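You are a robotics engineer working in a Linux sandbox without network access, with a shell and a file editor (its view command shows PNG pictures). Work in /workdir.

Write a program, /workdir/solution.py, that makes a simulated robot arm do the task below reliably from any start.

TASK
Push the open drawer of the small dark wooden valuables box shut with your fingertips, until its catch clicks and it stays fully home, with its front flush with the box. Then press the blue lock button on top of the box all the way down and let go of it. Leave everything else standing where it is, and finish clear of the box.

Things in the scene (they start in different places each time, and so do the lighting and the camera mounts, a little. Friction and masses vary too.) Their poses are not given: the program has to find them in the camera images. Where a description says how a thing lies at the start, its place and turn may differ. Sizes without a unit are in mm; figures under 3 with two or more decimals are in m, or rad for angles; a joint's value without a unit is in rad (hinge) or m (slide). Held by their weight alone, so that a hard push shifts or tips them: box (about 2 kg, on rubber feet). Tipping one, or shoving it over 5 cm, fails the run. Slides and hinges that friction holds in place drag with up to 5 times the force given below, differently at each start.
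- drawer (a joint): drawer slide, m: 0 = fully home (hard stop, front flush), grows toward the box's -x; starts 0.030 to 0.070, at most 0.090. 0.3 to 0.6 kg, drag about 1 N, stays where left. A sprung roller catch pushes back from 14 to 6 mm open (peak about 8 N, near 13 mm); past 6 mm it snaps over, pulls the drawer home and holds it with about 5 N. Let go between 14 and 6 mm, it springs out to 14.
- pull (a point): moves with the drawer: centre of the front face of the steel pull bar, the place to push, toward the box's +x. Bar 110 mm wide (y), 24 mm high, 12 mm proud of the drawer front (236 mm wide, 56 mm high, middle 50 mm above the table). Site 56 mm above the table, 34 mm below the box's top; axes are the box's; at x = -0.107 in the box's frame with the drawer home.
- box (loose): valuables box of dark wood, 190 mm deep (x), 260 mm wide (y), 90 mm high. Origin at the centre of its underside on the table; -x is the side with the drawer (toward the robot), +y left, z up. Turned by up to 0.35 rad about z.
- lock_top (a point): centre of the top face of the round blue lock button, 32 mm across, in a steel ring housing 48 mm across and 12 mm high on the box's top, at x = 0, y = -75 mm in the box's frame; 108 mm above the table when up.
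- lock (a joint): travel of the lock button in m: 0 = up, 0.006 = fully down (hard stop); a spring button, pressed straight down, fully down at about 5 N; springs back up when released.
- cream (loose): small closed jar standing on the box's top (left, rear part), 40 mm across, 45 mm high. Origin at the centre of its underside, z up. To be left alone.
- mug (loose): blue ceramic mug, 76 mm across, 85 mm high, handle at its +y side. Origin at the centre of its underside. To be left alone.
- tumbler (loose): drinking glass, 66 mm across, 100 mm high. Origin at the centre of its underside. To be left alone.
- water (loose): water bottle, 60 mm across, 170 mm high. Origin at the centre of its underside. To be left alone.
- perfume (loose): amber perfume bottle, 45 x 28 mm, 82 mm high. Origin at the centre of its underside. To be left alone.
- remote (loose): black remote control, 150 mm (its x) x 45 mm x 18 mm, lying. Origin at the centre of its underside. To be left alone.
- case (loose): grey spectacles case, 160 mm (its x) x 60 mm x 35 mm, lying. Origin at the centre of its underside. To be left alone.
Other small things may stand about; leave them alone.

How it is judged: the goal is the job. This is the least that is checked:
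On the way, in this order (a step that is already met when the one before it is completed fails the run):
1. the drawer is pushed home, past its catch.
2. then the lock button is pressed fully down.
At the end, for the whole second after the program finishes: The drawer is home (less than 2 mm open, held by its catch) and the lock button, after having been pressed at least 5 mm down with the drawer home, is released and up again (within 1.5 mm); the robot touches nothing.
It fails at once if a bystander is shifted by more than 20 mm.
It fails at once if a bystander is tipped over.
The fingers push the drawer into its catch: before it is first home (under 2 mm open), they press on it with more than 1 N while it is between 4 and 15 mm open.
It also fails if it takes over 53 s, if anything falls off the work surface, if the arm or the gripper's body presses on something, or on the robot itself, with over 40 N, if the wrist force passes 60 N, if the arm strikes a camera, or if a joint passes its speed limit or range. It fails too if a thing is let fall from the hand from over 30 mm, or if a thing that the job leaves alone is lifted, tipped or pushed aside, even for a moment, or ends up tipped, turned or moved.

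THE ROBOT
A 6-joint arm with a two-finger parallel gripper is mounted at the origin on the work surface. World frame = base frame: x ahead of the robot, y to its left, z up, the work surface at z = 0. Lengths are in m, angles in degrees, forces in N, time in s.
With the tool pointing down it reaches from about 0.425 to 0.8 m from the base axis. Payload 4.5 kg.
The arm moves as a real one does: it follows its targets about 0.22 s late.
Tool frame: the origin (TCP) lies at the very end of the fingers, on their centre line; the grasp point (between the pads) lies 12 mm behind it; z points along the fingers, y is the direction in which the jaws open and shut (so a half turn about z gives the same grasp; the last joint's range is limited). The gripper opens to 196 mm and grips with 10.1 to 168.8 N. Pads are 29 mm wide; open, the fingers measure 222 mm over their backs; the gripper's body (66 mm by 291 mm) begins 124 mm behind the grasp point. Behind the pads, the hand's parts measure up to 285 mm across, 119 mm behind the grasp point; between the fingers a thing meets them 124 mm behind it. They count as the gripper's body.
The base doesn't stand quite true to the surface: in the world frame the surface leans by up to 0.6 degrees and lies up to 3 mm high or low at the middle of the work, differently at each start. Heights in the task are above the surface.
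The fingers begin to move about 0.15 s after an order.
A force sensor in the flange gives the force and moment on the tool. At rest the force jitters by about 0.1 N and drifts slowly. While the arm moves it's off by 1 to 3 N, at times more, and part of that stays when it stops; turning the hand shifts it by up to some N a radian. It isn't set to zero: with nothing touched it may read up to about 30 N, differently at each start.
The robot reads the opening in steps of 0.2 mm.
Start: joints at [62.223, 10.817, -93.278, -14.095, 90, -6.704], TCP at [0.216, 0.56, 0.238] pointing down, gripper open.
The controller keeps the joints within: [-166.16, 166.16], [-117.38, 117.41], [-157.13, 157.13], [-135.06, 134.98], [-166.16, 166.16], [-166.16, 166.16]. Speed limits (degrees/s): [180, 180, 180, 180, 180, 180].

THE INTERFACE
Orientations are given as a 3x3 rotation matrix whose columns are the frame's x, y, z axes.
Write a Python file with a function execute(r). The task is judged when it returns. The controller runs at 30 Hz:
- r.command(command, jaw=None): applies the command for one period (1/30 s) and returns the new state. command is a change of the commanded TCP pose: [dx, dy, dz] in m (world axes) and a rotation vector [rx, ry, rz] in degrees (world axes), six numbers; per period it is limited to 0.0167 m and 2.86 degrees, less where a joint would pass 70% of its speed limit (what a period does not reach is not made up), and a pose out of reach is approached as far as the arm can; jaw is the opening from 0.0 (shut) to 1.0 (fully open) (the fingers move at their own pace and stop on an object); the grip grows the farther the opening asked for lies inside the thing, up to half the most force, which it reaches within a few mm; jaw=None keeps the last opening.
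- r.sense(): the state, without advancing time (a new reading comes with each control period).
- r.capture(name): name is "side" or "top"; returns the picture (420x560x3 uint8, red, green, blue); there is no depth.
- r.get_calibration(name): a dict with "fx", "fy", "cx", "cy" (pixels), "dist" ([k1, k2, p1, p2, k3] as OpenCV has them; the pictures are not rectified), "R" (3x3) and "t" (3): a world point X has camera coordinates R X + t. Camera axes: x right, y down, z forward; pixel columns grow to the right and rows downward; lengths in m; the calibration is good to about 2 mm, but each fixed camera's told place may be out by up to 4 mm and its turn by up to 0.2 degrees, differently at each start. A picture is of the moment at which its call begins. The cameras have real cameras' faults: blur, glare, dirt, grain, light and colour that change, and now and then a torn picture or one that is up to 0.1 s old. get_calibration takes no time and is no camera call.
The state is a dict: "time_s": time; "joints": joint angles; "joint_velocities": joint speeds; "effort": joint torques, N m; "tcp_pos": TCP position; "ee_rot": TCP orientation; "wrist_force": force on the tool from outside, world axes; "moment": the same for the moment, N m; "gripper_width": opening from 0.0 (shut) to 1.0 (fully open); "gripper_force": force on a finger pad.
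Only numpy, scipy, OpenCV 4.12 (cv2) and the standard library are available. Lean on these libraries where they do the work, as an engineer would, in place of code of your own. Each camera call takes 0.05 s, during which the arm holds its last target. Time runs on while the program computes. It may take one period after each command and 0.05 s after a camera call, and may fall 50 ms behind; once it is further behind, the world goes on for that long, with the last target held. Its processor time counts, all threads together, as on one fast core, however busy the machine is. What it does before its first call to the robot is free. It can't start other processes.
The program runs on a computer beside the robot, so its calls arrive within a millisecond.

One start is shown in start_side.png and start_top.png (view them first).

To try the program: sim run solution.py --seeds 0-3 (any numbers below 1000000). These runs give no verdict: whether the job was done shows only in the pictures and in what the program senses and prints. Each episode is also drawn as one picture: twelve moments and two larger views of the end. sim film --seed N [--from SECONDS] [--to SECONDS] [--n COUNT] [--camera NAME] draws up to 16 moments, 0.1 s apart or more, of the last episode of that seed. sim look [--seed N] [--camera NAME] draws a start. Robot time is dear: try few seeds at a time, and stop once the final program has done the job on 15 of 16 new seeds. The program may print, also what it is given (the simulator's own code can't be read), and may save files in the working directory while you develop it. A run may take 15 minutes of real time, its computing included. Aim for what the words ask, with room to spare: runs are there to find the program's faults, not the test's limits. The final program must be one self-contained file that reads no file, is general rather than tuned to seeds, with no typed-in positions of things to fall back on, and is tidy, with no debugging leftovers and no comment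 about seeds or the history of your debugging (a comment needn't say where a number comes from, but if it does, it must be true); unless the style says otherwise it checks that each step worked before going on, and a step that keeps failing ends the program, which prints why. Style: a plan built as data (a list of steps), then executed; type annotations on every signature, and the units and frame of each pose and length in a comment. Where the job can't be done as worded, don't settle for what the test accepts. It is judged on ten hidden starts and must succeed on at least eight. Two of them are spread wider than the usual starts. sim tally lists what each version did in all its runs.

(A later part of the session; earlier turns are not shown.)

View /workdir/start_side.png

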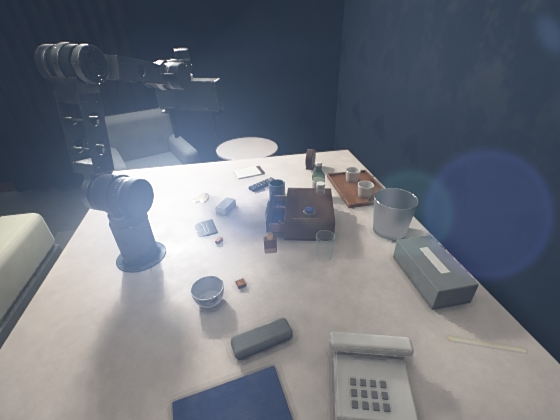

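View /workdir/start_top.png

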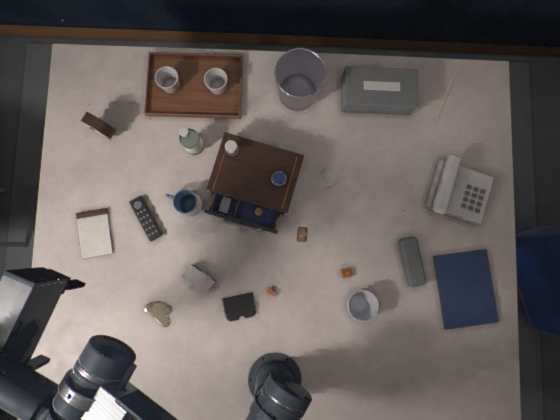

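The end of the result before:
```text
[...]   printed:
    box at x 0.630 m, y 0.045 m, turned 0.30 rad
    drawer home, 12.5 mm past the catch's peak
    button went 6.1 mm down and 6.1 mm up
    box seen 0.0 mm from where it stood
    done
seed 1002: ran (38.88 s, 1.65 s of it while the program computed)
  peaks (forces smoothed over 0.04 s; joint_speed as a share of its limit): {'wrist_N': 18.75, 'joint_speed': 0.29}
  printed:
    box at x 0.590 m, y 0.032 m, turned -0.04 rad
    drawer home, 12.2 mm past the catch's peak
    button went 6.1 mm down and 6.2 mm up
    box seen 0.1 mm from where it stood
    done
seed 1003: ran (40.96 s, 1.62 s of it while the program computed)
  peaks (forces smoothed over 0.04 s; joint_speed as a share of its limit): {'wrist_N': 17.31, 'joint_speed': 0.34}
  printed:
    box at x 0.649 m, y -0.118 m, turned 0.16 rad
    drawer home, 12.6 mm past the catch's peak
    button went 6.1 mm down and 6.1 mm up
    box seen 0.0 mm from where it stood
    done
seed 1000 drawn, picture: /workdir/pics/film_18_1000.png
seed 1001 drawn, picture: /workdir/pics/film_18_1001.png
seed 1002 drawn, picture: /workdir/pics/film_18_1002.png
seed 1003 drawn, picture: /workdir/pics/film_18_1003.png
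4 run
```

```bash
cd /workdir; for s in 1004-1007 1008-1011 1012-1015; do sim run solution.py --seeds $s | grep -v drawn; done; sim tally solution.py; ls pics
```

```text
seed 1004: ran (41.97 s, 1.7 s of it while the program computed)
  peaks (forces smoothed over 0.04 s; joint_speed as a share of its limit): {'wrist_N': 18.13, 'joint_speed': 0.29}
  printed:
    box at x 0.618 m, y -0.115 m, turned -0.13 rad
    drawer home, 12.4 mm past the catch's peak
    button went 6.1 mm down and 6.2 mm up
    box seen 0.0 mm from where it stood
    done
seed 1005: ran (41.23 s, 1.62 s of it while the program computed)
  peaks (forces smoothed over 0.04 s; joint_speed as a share of its limit): {'wrist_N': 18.42, 'joint_speed': 0.29}
  printed:
    box at x 0.589 m, y 0.041 m, turned 0.29 rad
    drawer home, 12.0 mm past the catch's peak
    button went 6.1 mm down and 6.0 mm up
    box seen 0.1 mm from where it stood
    done
seed 1006: ran (39.78 s, 1.72 s of it while the program computed)
  peaks (forces smoothed over 0.04 s; joint_speed as a share of its limit): {'wrist_N': 19.57, 'joint_speed': 0.29}
  printed:
    box at x 0.618 m, y -0.041 m, turned -0.46 rad
    drawer home, 12.5 mm past the catch's peak
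    button went 6.2 mm down and 6.2 mm up
    box seen 0.1 mm from where it stood
    done
seed 1007: ran (40.05 s, 1.68 s of it while the program computed)
  peaks (forces smoothed over 0.04 s; joint_speed as a share of its limit): {'wrist_N': 17.03, 'joint_speed': 0.29}
  printed:
    box at x 0.654 m, y 0.174 m, turned 0.15 rad
    drawer home, 12.6 mm past the catch's peak
    button went 6.2 mm down and 6.2 mm up
    box seen 0.1 mm from where it stood
    done
4 run
seed 1008: ran (37.58 s, 1.68 s of it while the program computed)
  peaks (forces smoothed over 0.04 s; joint_speed as a share of its limit): {'wrist_N': 15.94, 'joint_speed': 0.34}
  printed:
    box at x 0.715 m, y 0.073 m, turned 0.11 rad
    drawer home, 12.4 mm past the catch's peak
    button went 6.2 mm down and 6.2 mm up
    box seen 0.1 mm from where it stood
    done
seed 1009: ran (39.59 s, 1.56 s of it while the program computed)
  peaks (forces smoothed over 0.04 s; joint_speed as a share of its limit): {'wrist_N': 17.3, 'joint_speed': 0.32}
  printed:
    box at x 0.703 m, y 0.082 m, turned 0.05 rad
    drawer home, 12.3 mm past the catch's peak
    button went 6.2 mm down and 6.2 mm up
    box seen 0.0 mm from where it stood
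    done
seed 1010: ran (38.28 s, 1.68 s of it while the program computed)
  peaks (forces smoothed over 0.04 s; joint_speed as a share of its limit): {'wrist_N': 18.53, 'joint_speed': 0.29}
  printed:
    box at x 0.566 m, y 0.131 m, turned 0.62 rad
    drawer home, 12.2 mm past the catch's peak
    button went 6.1 mm down and 6.2 mm up
    box seen 0.1 mm from where it stood
    done
seed 1011: ran (37.95 s, 1.38 s of it while the program computed)
  peaks (forces smoothed over 0.04 s; joint_speed as a share of its limit): {'wrist_N': 18.19, 'joint_speed': 0.28}
  printed:
    box at x 0.632 m, y 0.078 m, turned -0.13 rad
    drawer home, 12.7 mm past the catch's peak
    button went 6.1 mm down and 6.1 mm up
    box seen 0.1 mm from where it stood
    done
4 run
seed 1012: ran (36.08 s, 1.48 s of it while the program computed)
  peaks (forces smoothed over 0.04 s; joint_speed as a share of its limit): {'wrist_N': 17.51, 'joint_speed': 0.3}
  printed:
    box at x 0.583 m, y 0.129 m, turned 0.10 rad
    drawer home, 12.3 mm past the catch's peak
    button went 6.2 mm down and 6.2 mm up
    box seen 0.1 mm from where it stood
    done
seed 1013: ran (42.21 s, 1.38 s of it while the program computed)
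  peaks (forces smoothed over 0.04 s; joint_speed as a share of its limit): {'wrist_N': 18.74, 'joint_speed': 0.28}
  printed:
    box at x 0.627 m, y -0.188 m, turned -0.45 rad
    drawer home, 12.4 mm past the catch's peak
    button went 6.1 mm down and 6.0 mm up
    box seen 0.0 mm from where it stood
    done
seed 1014: ran (40.11 s, 1.57 s of it while the program computed)
  peaks (forces smoothed over 0.04 s; joint_speed as a share of its limit): {'wrist_N': 17.95, 'joint_speed': 0.31}
  printed:
    box at x 0.622 m, y 0.149 m, turned 0.41 rad
    drawer home, 12.6 mm past the catch's peak
    button went 6.2 mm down and 6.2 mm up
    box seen 0.1 mm from where it stood
    done
seed 1015: ran (39.08 s, 1.68 s of it while the program computed)
  peaks (forces smoothed over 0.04 s; joint_speed as a share of its limit): {'wrist_N': 15.2, 'joint_speed': 0.29}
  printed:
    box at x 0.707 m, y 0.094 m, turned -0.07 rad
    drawer home, 12.6 mm past the catch's peak
    button went 6.2 mm down and 6.2 mm up
    box seen 0.1 mm from where it stood
    done
4 run
version 1, grab.py: 6 runs, on seeds 0-5; peak wrist force 0 N, highest fall 0 mm, largest shift of a thing to be left alone 0 mm
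version 2, probe.py: 1 runs, on seeds 4; peak wrist force 3 N, highest fall 0 mm, largest shift of a thing to be left alone 0 mm
version 3, probe2.py: 2 runs, on seeds 0-1; peak wrist force 23 N, highest fall 0 mm, largest shift of a thing to be left alone 13 mm
version 4, dev.py: 4 runs, on seeds 0,12,15,29; peak wrist force 21 N, highest fall 0 mm, largest shift of a thing to be left alone 0 mm
version 5, dev.py: 1 runs, on seeds 42; peak wrist force 20 N, highest fall 0 mm, largest shift of a thing to be left alone 0 mm
version 6, solution.py as it stands: 16 runs, on seeds 1000-1015; peak wrist force 20 N, highest fall 0 mm, largest shift of a thing to be left alone 8 mm
film_13_0.png
film_13_12.png
film_13_15.png
film_13_29.png
film_14_42.png
film_18_1000.png
film_18_1001.png
film_18_1002.png
film_18_1003.png
film_22_1004.png
film_22_1005.png
film_22_1006.png
film_22_1007.png
film_26_1008.png
film_26_1009.png
film_26_1010.png
film_26_1011.png
film_30_1012.png
film_30_1013.png
film_30_1014.png
film_30_1015.png
film_7_4.png
film_9_0.png
film_9_1.png
look_1.png
look_10.png
look_11.png
look_12.png
look_13.png
look_14.png
look_15.png
look_16.png
look_17.png
look_18.png
look_19.png
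look_2.png
look_20.png
look_21.png
look_22.png
look_23.png
look_24.png
look_25.png
look_26.png
look_27.png
look_28.png
look_29.png
look_3.png
look_30.png
look_31.png
look_32.png
look_33.png
look_34.png
look_35.png
look_36.png
look_37.png
look_38.png
look_39.png
look_4.png
look_40.png
look_41.png
look_42.png
look_43.png
look_44.png
look_45.png
look_46.png
look_47.png
look_48.png
look_49.png
look_5.png
look_6.png
look_7.png
look_8.png
look_9.png
part_0_29.png
```

```bash
cd /workdir; mkdir -p se; for s in $(seq 1000 1015); do f=$(sim film --seed $s --from 0 --to 60 --n 2 --camera top | awk '{print $2}'); cp $f se/$s.png; done; python3 -c "
import cv2;print(cv2.imread('se/1000.png').shape)"
```

View /workdir/se/1000.png

```text
(450, 1200, 3)
```

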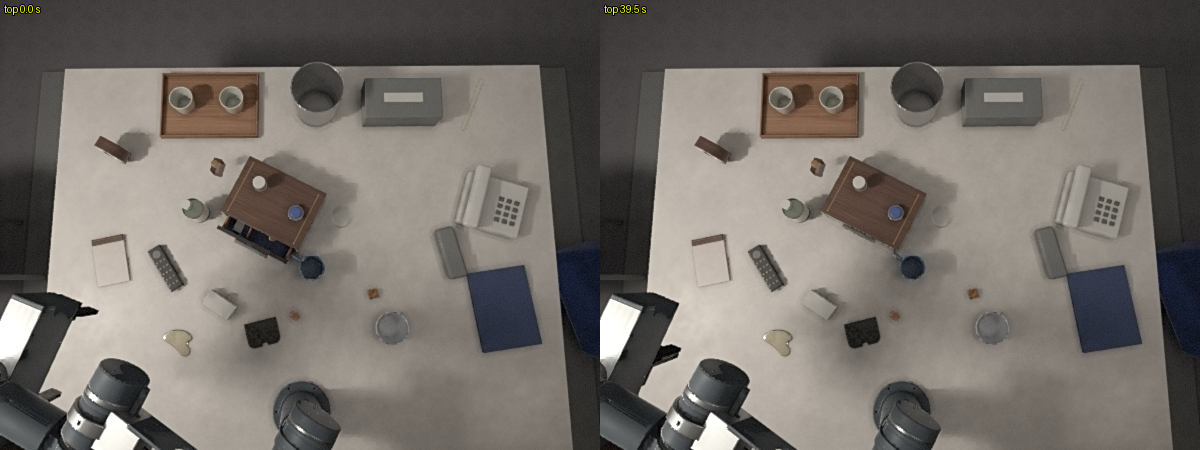

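```bash
cd /workdir; cat > df.py <<'E'
import cv2,numpy as np,sys
O=[]
for s in sys.argv[1:]:
    im=cv2.imread('se/%s.png'%s).astype(np.float32);a,b=im[:,:600],im[:,600:]
    d=cv2.GaussianBlur(a-b*a.mean()/b.mean(),(0,0),.8)
    o=np.clip(a*.35+60+d*4,0,255).astype(np.uint8)[50:390,70:550].copy();cv2.putText(o,s,(5,15),0,.5,(0,255,255));O.append(o)
while len(O)%4:O.append(O[0]*0)
cv2.imwrite('z.png',np.vstack([np.hstack(O[k:k+4]) for k in range(0,len(O),4)]))
E
python3 df.py $(seq 1000 1015)
```

View /workdir/z.png

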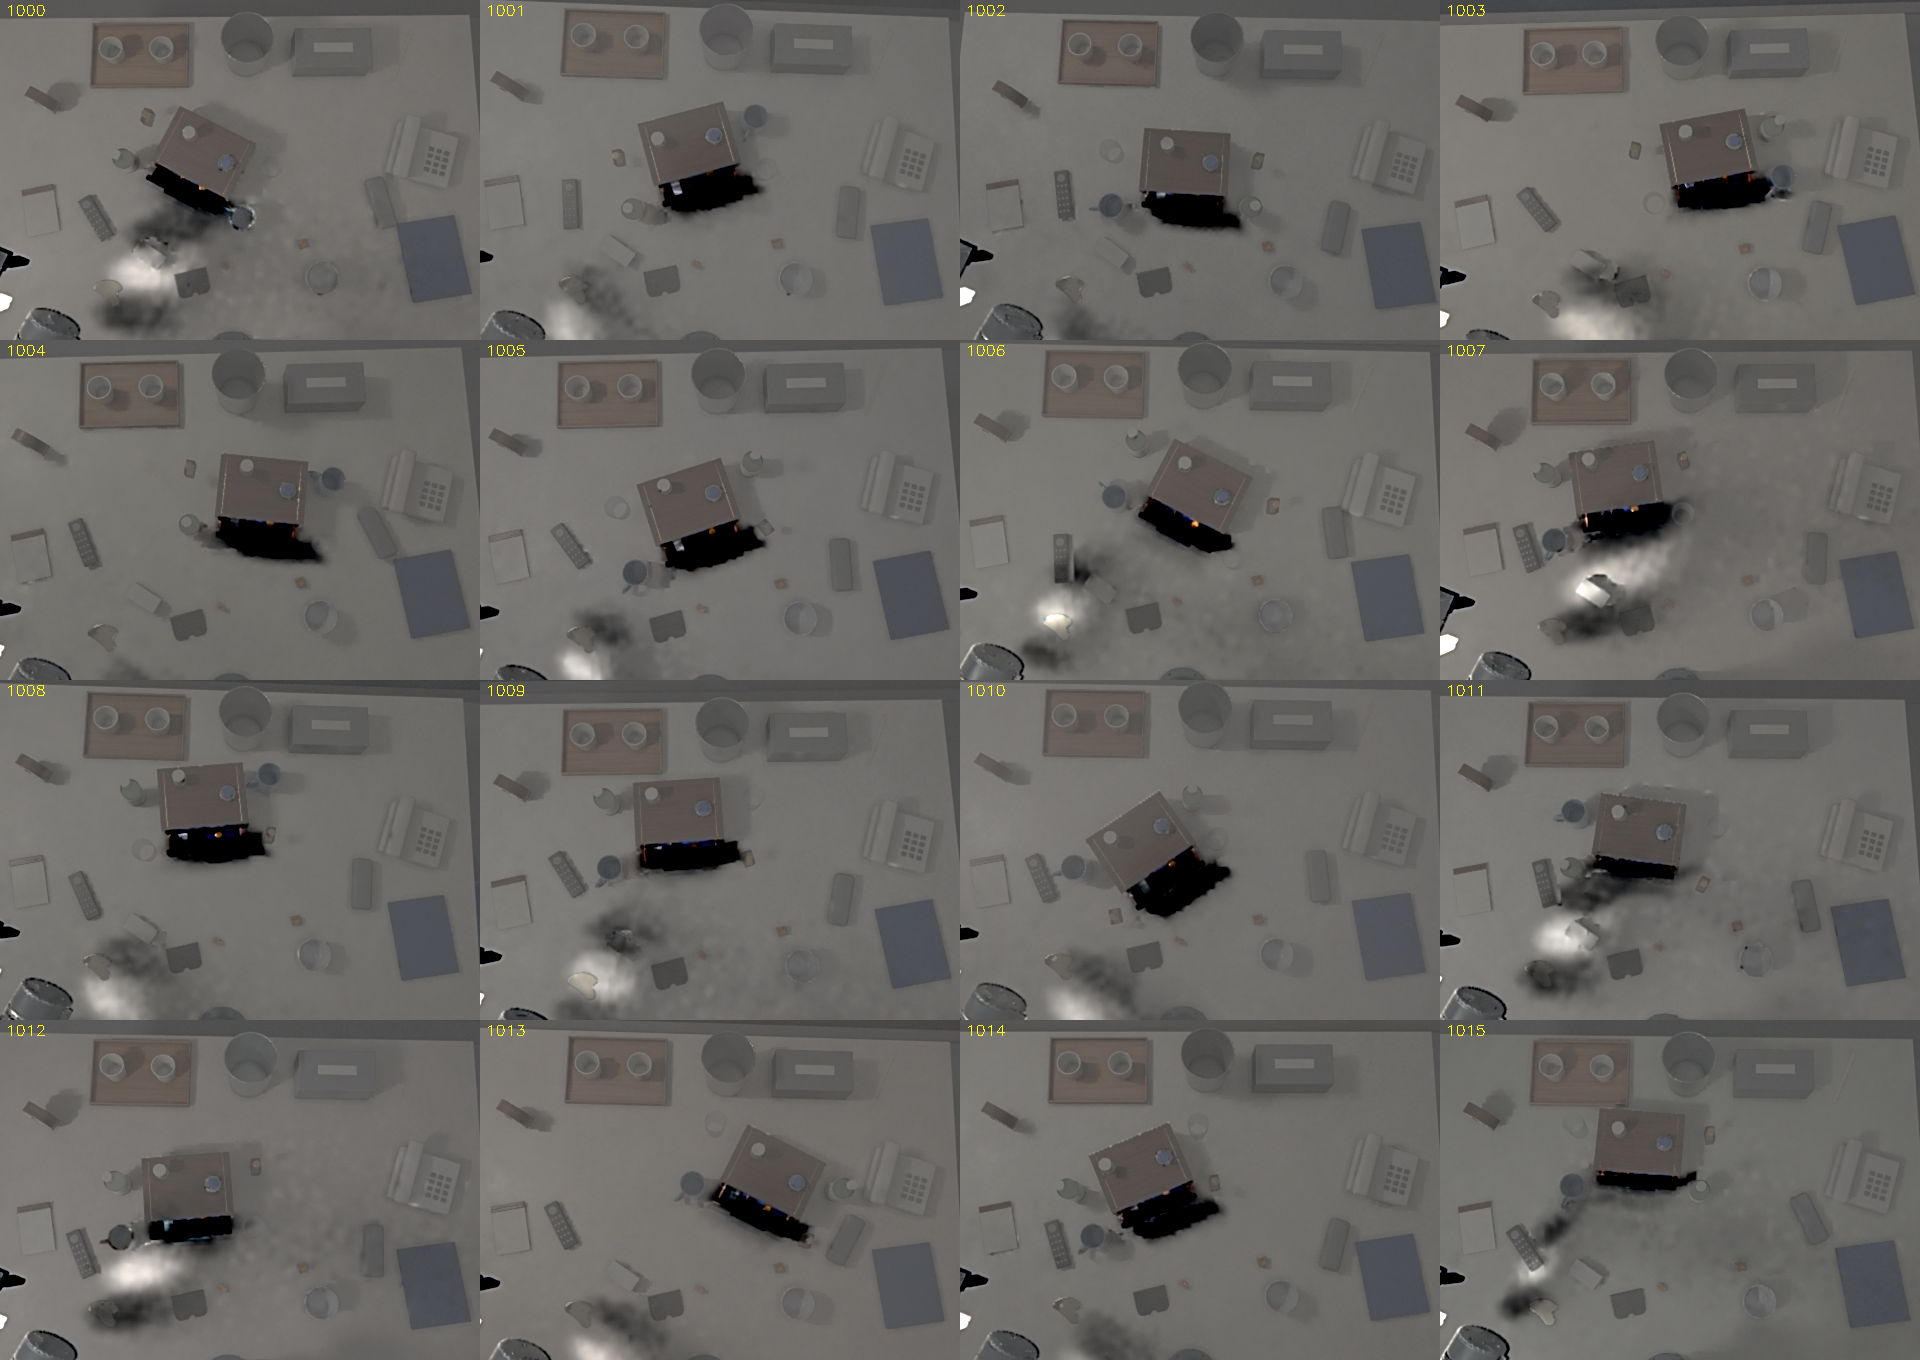

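```bash
cd /workdir; python3 -c "
import cv2,numpy as np
R=[]
for s,(x,y) in ((1000,(300,258)),(1012,(200,265))):
    im=cv2.imread('se/%d.png'%s)
    R.append(np.hstack([cv2.convertScaleAbs(cv2.resize(im[y-30:y+30,k+x-40:k+x+40],None,fx=9,fy=9,interpolation=cv2.INTER_CUBIC),alpha=1.7) for k in (0,600)]))
cv2.imwrite('z.png',np.vstack(R))"; sim film --seed 1000 --from 7 --to 18 --n 12 --camera side
```

View /workdir/z.png

```text
picture: /workdir/pics/part_17_1000.png
```

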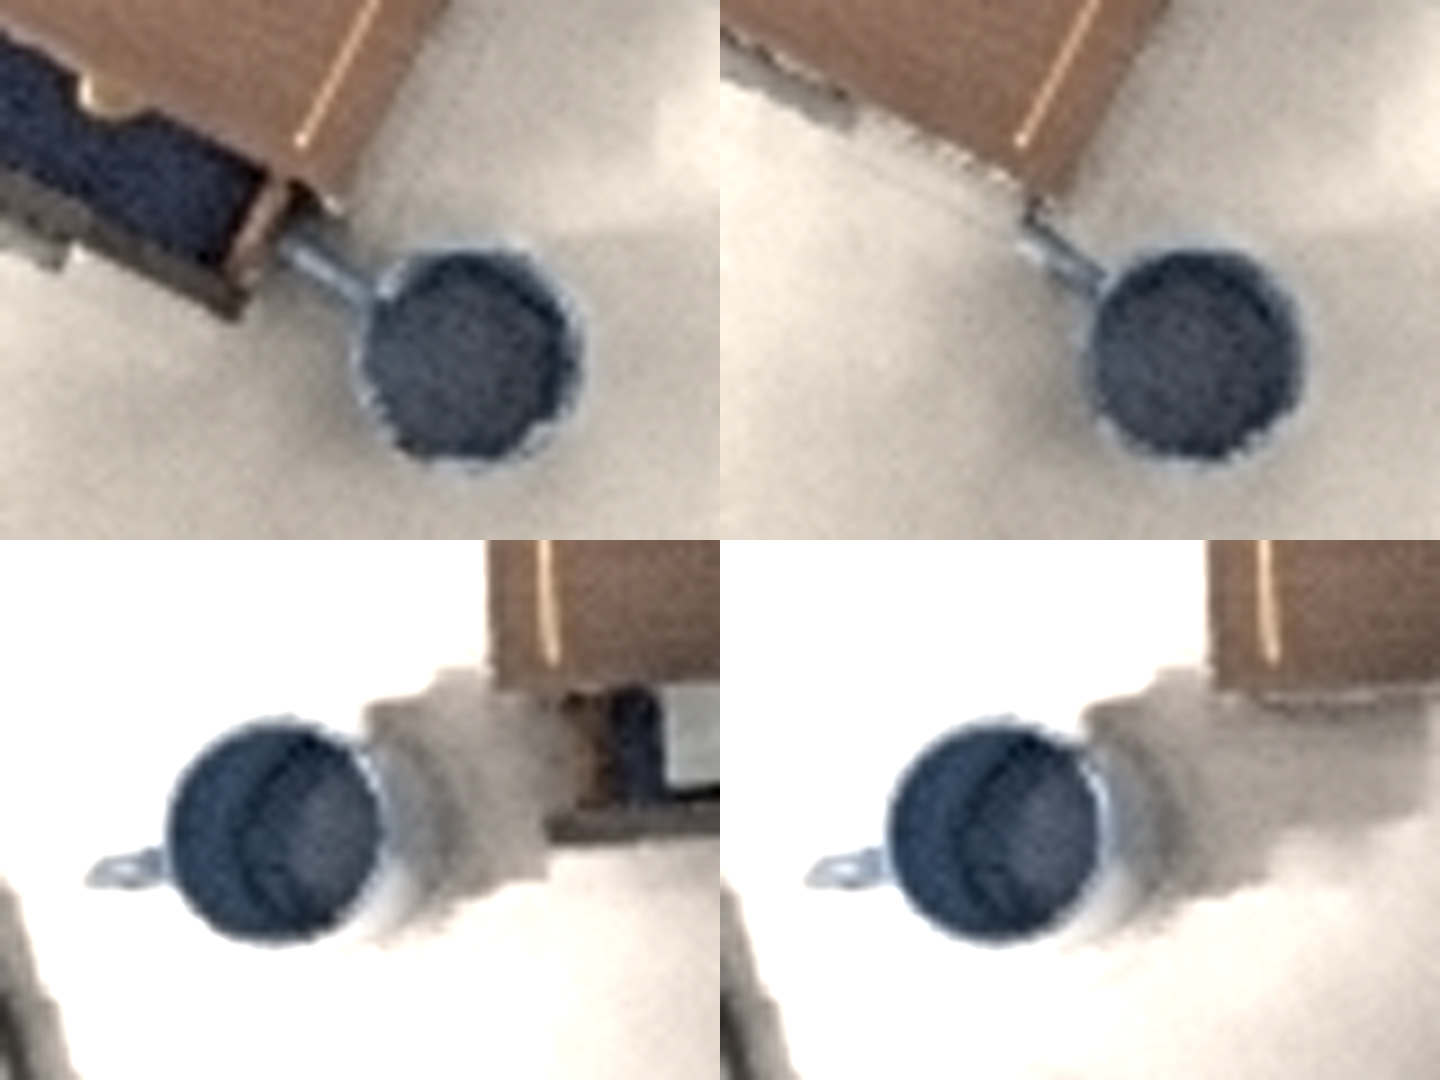

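```bash
cd /workdir; rm -rf dev.py tail.py probe*.py probe.pkl grab.py mont.py rect.py pa.py tv.py vis.py plot*.py df.py tr tr_*.pkl data looks se z.png top.png side.png __pycache__; sed -n '36,90p;225,540p' solution.py; sim tally solution.py | tail -1
```

```text

# The robot
PERIOD = 1.0 / 30.0          # s
SETTLE_TIME = 0.4            # s, for the arm to catch up with its target
JAW_SHUT = 0.0
FINGER_HALF_WIDTH = 0.0145   # m, along tool x
UPRIGHT_REACH = 0.425        # m from the base axis: nearer than this, the hand must lean
REACH_PER_LEAN = 0.44        # m gained towards the base per rad of lean
MAX_LEAN = np.radians(20.0)  # rad: beyond this the fingers would come too near the box's top edge
UP = np.array([0.0, 0.0, 1.0])  # world

# Free moves
TRAVEL_HEIGHT = 0.24              # m, world z of the TCP: above everything on the table
CROSSING_HEIGHT = 0.16            # m, world z of the TCP: above the box and what stands on it
TURN_SPEED = np.radians(40.0)     # rad/s, mean
POSITION_TOLERANCE = 0.003        # m, world
TURN_TOLERANCE = np.radians(1.0)  # rad

# Touch
PLACE_ERROR = 0.012        # m, along box x: allowance for error in the box's seen place
PUSH_HEIGHT = 0.058        # m, world z of the TCP when the push begins
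PUSH_SPEED = 0.025         # m/s, up to the catch
CATCH_SPEED = 0.005        # m/s, through the catch
CATCH_SINK = 0.15          # m down per m pushed: the fingers' friction holds the box on the table
CATCH_RISE = 3.0           # N: least rise to the catch's peak
CATCH_FALL = 4.0           # N: fall after the peak that shows the catch is giving way
JAM_FORCE = 18.0           # N
SHOVE_FORCE = 11.0         # N: this much, held over SHOVE_LENGTH, means the whole box is sliding
SHOVE_LENGTH = 0.008       # m, along box x
CREEP_LENGTH = 0.003       # m either side of the drawer's expected stop, along box x
CREEP_SPEED = 0.0006       # m/s: the stop is so stiff that a faster touch would shift the box
STOP_FORCE = 2.5           # N
BUTTON_SEARCH = 0.017      # m either side of the button's expected height, along world z
BUTTON_SPEED = 0.003       # m/s
BUTTON_STOP_FORCE = 9.0    # N: well above the button's spring
MIN_SPRING_FORCE = 2.5     # N
MIN_BUTTON_STROKE = 0.005  # m, along world z

# Vision
PICTURES_PER_LOOK = 5
MAP_CORNER = np.array([0.20, -0.60])  # m, world x and y of cell (0, 0) of the overhead map
MAP_SHAPE = (400, 600)                # cells along world x and world y
MAP_CELL = 0.002                      # m
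SEARCH_YAWS = np.radians(np.arange(-80.0, 81.0, 4.0))  # rad, about world z
MIN_OUTLINE_MATCH = 0.4               # of 1
MIN_BUTTON_MATCH = 0.3                # of 1
MAX_BOX_SHIFT = 0.005                 # m, world, between the first look and the last

ATTEMPTS = 3


class Robot(Protocol):
    """The controller's interface."""

    def command(self, command: Array, jaw: float | None = None) -> State: ...
    return box


# ---------------------------------------------------------------------------------------------
# Moving and feeling
# ---------------------------------------------------------------------------------------------

@dataclass(frozen=True)
class Pose:
    """A pose of the tool."""

    position: Array     # m, world, of the TCP
    rotation: Rotation  # the tool's axes in the world frame


@dataclass(frozen=True)
class Pace:
    """How fast a straight move goes, and what force ends it."""

    speed: float  # m/s, mean
    limit: float  # N


HIGH = Pace(0.22, 30.0)       # above everything; the force reading is poor at this speed
NEAR = Pace(0.10, 15.0)       # beside or towards the box
SEAT = Pace(0.01, JAM_FORCE)  # following the drawer in behind its catch
ESCAPE = Pace(0.10, np.inf)   # getting clear after a failure


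@dataclass
class Trace:
    """What the fingers felt along one world axis, one sample per period."""

    axis: Array    # unit vector, world
    zero: Array    # N, world: the wrist's reading when the trace began
    places: Array  # m, the TCP's world position along the axis
    forces: Array  # N, resistance to moving along the axis

    @classmethod
    def begin(cls, robot: Robot, axis: Array) -> Trace:
        """Start an empty trace, taking the force on the resting tool as zero."""
        readings = [send(robot, np.zeros(3))["wrist_force"] for _ in range(4)]
        return cls(axis, np.mean(readings, axis=0), np.empty(0), np.empty(0))

    def record(self, state: State) -> None:
        """Add one sample."""
        self.places = np.append(self.places, state["tcp_pos"] @ self.axis)
        self.forces = np.append(self.forces, (self.zero - state["wrist_force"]) @ self.axis)


def send(robot: Robot, shift: Array, turn: Array | None = None) -> State:
    """Shift (m, world) and turn (rotation vector, rad, world) the target for one period."""
    return robot.command(np.r_[shift, np.zeros(3) if turn is None else np.degrees(turn)], JAW_SHUT)


def settle(robot: Robot) -> None:
    """Hold the target until the arm has caught up with it."""
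    for _ in range(round(SETTLE_TIME / PERIOD)):
        send(robot, np.zeros(3))


def tool_pose(robot: Robot) -> Pose:
    """The tool's measured pose."""
    state = robot.sense()
    return Pose(np.array(state["tcp_pos"]), Rotation.from_matrix(state["ee_rot"]))


def way_to(robot: Robot, goal: Pose) -> tuple[Array, Array]:
    """The shift (m, world) and turn (rotation vector, rad, world) from the tool to `goal`."""
    pose = tool_pose(robot)
    return goal.position - pose.position, (goal.rotation * pose.rotation.inv()).as_rotvec()


def glide(robot: Robot, shift: Array, turn: Array, pace: Pace) -> None:
    """Shift (m, world) and turn (rotation vector, rad, world) the tool smoothly, then settle."""
    duration = max(np.linalg.norm(shift) / pace.speed, np.linalg.norm(turn) / TURN_SPEED, 0.4)  # s
    progress = 0.5 - 0.5 * np.cos(np.linspace(0.0, np.pi, round(duration / PERIOD) + 1))
    zero = np.array(robot.sense()["wrist_force"])  # N, world
    for share in np.diff(progress):
        force = np.linalg.norm(send(robot, shift * share, turn * share)["wrist_force"] - zero)
        if force > pace.limit:
            raise Unsafe(f"the hand met {force:.0f} N on its way")
    settle(robot)


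def feel(robot: Robot, trace: Trace, velocity: Array, length: float,
         until: Callable[[Trace], bool] | None = None) -> bool:
    """Move at `velocity` (m/s, world) for `length` (m along the trace's axis), recording.

    Returns True if `until` ended the move early.
    """
    for _ in range(round(length / abs(velocity @ trace.axis) / PERIOD)):
        trace.record(send(robot, velocity * PERIOD))
        if until is not None and until(trace):
            return True
    return False


def catch_peak(trace: Trace, earliest: float) -> float | None:
    """Where past `earliest` the catch resisted most (both m along the trace's axis).

    None until the catch has begun to give way.
    """
    if trace.places[-1] < earliest:
        return None
    forces = median_filter(trace.forces, size=3, mode="nearest")
    peak = np.where(trace.places >= earliest, forces, -np.inf).argmax()
    behind = trace.places[peak] - trace.places  # m
    before = forces[(behind > 0.0015) & (behind < 0.005)]
    risen = before.size > 0 and forces[peak] - np.median(before) > CATCH_RISE
    fallen = forces[peak] - forces[-3:].max() > CATCH_FALL
    return float(trace.places[peak]) if risen and fallen else None


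def check_not_jammed(trace: Trace) -> None:
    """Refuse to go on with a push that is jammed or is sliding the whole box."""
    if trace.forces[-1] > JAM_FORCE:
        raise Unsafe(f"the drawer is jammed ({trace.forces[-1]:.0f} N)")
    recent = trace.places > trace.places[-1] - SHOVE_LENGTH
    if trace.forces[recent].min() > SHOVE_FORCE:
        raise Unsafe("the box slides instead of the drawer")


def spring_stroke(trace: Trace, stop: float) -> float:
    """Over what length (m) before `stop` (m along the trace's axis) a spring was felt."""
    before = trace.places < stop - 0.0003
    places, forces = trace.places[before], trace.forces[before]
    fits = []
    for onset in places[(places > places.min(initial=stop) + 0.001) & (places < stop - 0.001)]:
        # Free air up to the onset, then a preload and a steady rise.
        model = np.c_[np.ones_like(places), places >= onset, np.maximum(places - onset, 0.0)]
        terms = np.linalg.lstsq(model, forces, rcond=None)[0]
        if terms[1] + terms[2] * (stop - onset) > MIN_SPRING_FORCE:
            fits.append((np.sum((model @ terms - forces) ** 2), stop - onset))
    return float(min(fits)[1]) if fits else 0.0


# ---------------------------------------------------------------------------------------------
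# The steps
# ---------------------------------------------------------------------------------------------

@dataclass(frozen=True)
class Move:
    """Move in a straight line without touching anything."""

    name: str
    goal: Pose
    pace: Pace

    def run(self, robot: Robot) -> None:
        """Move, and check that the tool has arrived."""
        glide(robot, *way_to(robot, self.goal), self.pace)
        shift, turn = (np.linalg.norm(part) for part in way_to(robot, self.goal))
        if shift > POSITION_TOLERANCE or turn > TURN_TOLERANCE:
            raise StepFailed(f"{shift * 1000:.0f} mm and {np.degrees(turn):.1f} degrees short")


@dataclass(frozen=True)
class ShutDrawer:
    """Push the drawer through its catch, then feel gently for its stop."""

    name: str
    home: Array  # m, world: where the TCP is expected to be with the drawer home
    axis: Array  # unit vector, world: the way the drawer shuts

    def run(self, robot: Robot) -> None:
        """Push, and check that the stop lies where the catch says it should."""
        peak = self.pass_catch(robot)
        settle(robot)
        short_of_stop = peak + CATCH_PEAK_OPENING - CREEP_LENGTH  # m along the axis
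        rest = short_of_stop - tool_pose(robot).position @ self.axis  # m
        glide(robot, self.axis * rest, np.zeros(3), SEAT)

        trace = Trace.begin(robot, self.axis)
        if not feel(robot, trace, self.axis * CREEP_SPEED, 2.0 * CREEP_LENGTH,
                    until=lambda felt: felt.forces[-1] > STOP_FORCE):
            raise Unsafe("the drawer's stop was not felt behind the catch")
        print(f"drawer home, {(trace.places[-1] - peak) * 1000:.1f} mm past the catch's peak")

    def pass_catch(self, robot: Robot) -> float:
        """Push until the catch gives way; return its peak's place (m along the axis, world)."""
        expected = self.home @ self.axis - CATCH_PEAK_OPENING  # m along the axis
        earliest = expected - 2.0 * PLACE_ERROR                # m along the axis

        def gave_way(felt: Trace) -> bool:
            check_not_jammed(felt)
            return catch_peak(felt, earliest) is not None

        trace = Trace.begin(robot, self.axis)
        run_up = expected - PLACE_ERROR - tool_pose(robot).position @ self.axis  # m along the axis
        feel(robot, trace, self.axis * PUSH_SPEED, run_up, until=gave_way)
        feel(robot, trace, (self.axis - CATCH_SINK * UP) * CATCH_SPEED,
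             2.0 * PLACE_ERROR + CATCH_PEAK_OPENING / 2.0, until=gave_way)
        peak = catch_peak(trace, earliest)
        if peak is None:
            raise Unsafe("the drawer's catch was not felt")
        return peak


@dataclass(frozen=True)
class PressButton:
    """Press the button straight down to its stop, and let it up again."""

    name: str
    above: Pose   # clear of the button, straight over it
    depth: float  # m along world -z: how far below `above` the stop may lie

    def run(self, robot: Robot) -> None:
        """Press and release, and check that the spring was felt over the full stroke each way."""
        Move(self.name, self.above, NEAR).run(robot)
        down = Trace.begin(robot, -UP)
        stopped = feel(robot, down, -UP * BUTTON_SPEED, self.depth,
                       until=lambda felt: felt.forces[-1] > BUTTON_STOP_FORCE)
        stop = down.places[-1]  # m, along world -z
        settle(robot)

        up = Trace(down.axis, down.zero, np.empty(0), np.empty(0))
        feel(robot, up, UP * 2.0 * BUTTON_SPEED, 2.0 * BUTTON_TRAVEL)
        settle(robot)
        if not stopped:
            raise StepFailed("the button's stop was not felt")
        pressed, risen = spring_stroke(down, stop), spring_stroke(up, stop)
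        report = f"button went {pressed * 1000:.1f} mm down and {risen * 1000:.1f} mm up"
        if min(pressed, risen) < MIN_BUTTON_STROKE:
            raise StepFailed(report)
        print(report)


@dataclass(frozen=True)
class CheckBoxUnmoved:
    """Look at the box again."""

    name: str
    box: Box

    def run(self, robot: Robot) -> None:
        """Check that the box stands where it stood."""
        now = find_box(robot, self.box)
        shift = np.hypot(now.x - self.box.x, now.y - self.box.y)  # m
        report = f"box seen {shift * 1000:.1f} mm from where it stood"
        if shift > MAX_BOX_SHIFT:
            raise StepFailed(report)
        print(report)


Step = Move | ShutDrawer | PressButton | CheckBoxUnmoved


# ---------------------------------------------------------------------------------------------
# The plan
# ---------------------------------------------------------------------------------------------

def lean_to_reach(point: Array, axis: Array) -> float:
    """How far (rad) the wrist must lean along `axis` for the TCP to reach `point` (m, world)."""
    radius = np.linalg.norm(point[:2])  # m from the base axis
    outward_share = max(axis[:2] @ point[:2] / radius, 0.5)
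    return float(np.clip((UPRIGHT_REACH - radius) / (REACH_PER_LEAN * outward_share), 0.0, MAX_LEAN))


def build_plan(box: Box, park: Pose) -> list[Step]:
    """The job as a list of steps, ending with the tool at `park`."""
    def pose(x: float, y: float, z: float, lean: float = 0.0) -> Pose:
        """TCP at (x, y, z) (m, box frame), fingers down, wrist leaning `lean` (rad) to box +x."""
        return Pose(box.to_world(np.array([x, y, z])),
                    box.rotation * Rotation.from_euler("xy", [np.pi, lean]))

    axis = box.rotation.apply([1.0, 0.0, 0.0])
    home_x = PULL_HOME_X - FINGER_HALF_WIDTH       # m, box frame: TCP against the shut drawer
    start_x = home_x - MAX_OPENING - PLACE_ERROR   # m, box frame: TCP clear of any open drawer
    clear_x = home_x - 2.0 * PLACE_ERROR           # m, box frame: TCP clear of the shut drawer
    lean = lean_to_reach(pose(start_x, 0.0, PUSH_HEIGHT).position, axis)
    button_x, button_y, button_z = BUTTON_TOP      # m, box frame

    return [
        Move("go to the front of the drawer", pose(start_x, 0.0, TRAVEL_HEIGHT, lean), HIGH),
        Move("lower the fingers", pose(start_x, 0.0, PUSH_HEIGHT, lean), NEAR),
        ShutDrawer("shut the drawer", pose(home_x, 0.0, PUSH_HEIGHT).position, axis),
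        Move("back off the drawer", pose(clear_x, 0.0, PUSH_HEIGHT, lean), NEAR),
        Move("rise above the box", pose(clear_x, 0.0, CROSSING_HEIGHT, lean), NEAR),
        Move("cross to the button", pose(button_x, button_y, CROSSING_HEIGHT), HIGH),
        PressButton("press the lock button", pose(button_x, button_y, button_z + BUTTON_SEARCH),
                    depth=2.0 * BUTTON_SEARCH + BUTTON_TRAVEL),
        Move("rise clear of the box", pose(button_x, button_y, TRAVEL_HEIGHT), HIGH),
        Move("park", park, HIGH),
        CheckBoxUnmoved("check the box", box),
    ]


def attempt(name: str, action: Callable[..., Any], robot: Robot) -> Any:
    """Return `action(robot)`, trying again after a harmless failure."""
    for number in range(1, ATTEMPTS + 1):
        try:
            return action(robot)
        except StepFailed as failure:
            print(f"{name}, attempt {number}: {failure}")
        except Unsafe as failure:
            raise Unsafe(f"{name}: {failure}") from failure
    raise Unsafe(f"{name}: failed {ATTEMPTS} times")


def withdraw(robot: Robot) -> None:
    """Lift the fingers straight up to the travel height, whatever they touch."""
    rise = max(TRAVEL_HEIGHT - tool_pose(robot).position[2], 0.0)  # m, along world z
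    glide(robot, UP * rise, np.zeros(3), ESCAPE)


def execute(r: Robot) -> None:
    """Do the job, or stop clear of the box and print why not."""
    try:
        box = attempt("find the box", find_box, r)
        print(f"box at x {box.x:.3f} m, y {box.y:.3f} m, turned {box.yaw:.2f} rad")
        for step in build_plan(box, park=tool_pose(r)):
            attempt(step.name, step.run, r)
    except Unsafe as failure:
        print(f"stopped: {failure}")
        withdraw(r)
version 6, solution.py as it stands: 16 runs, on seeds 1000-1015; peak wrist force 20 N, highest fall 0 mm, largest shift of a thing to be left alone 8 mm
```

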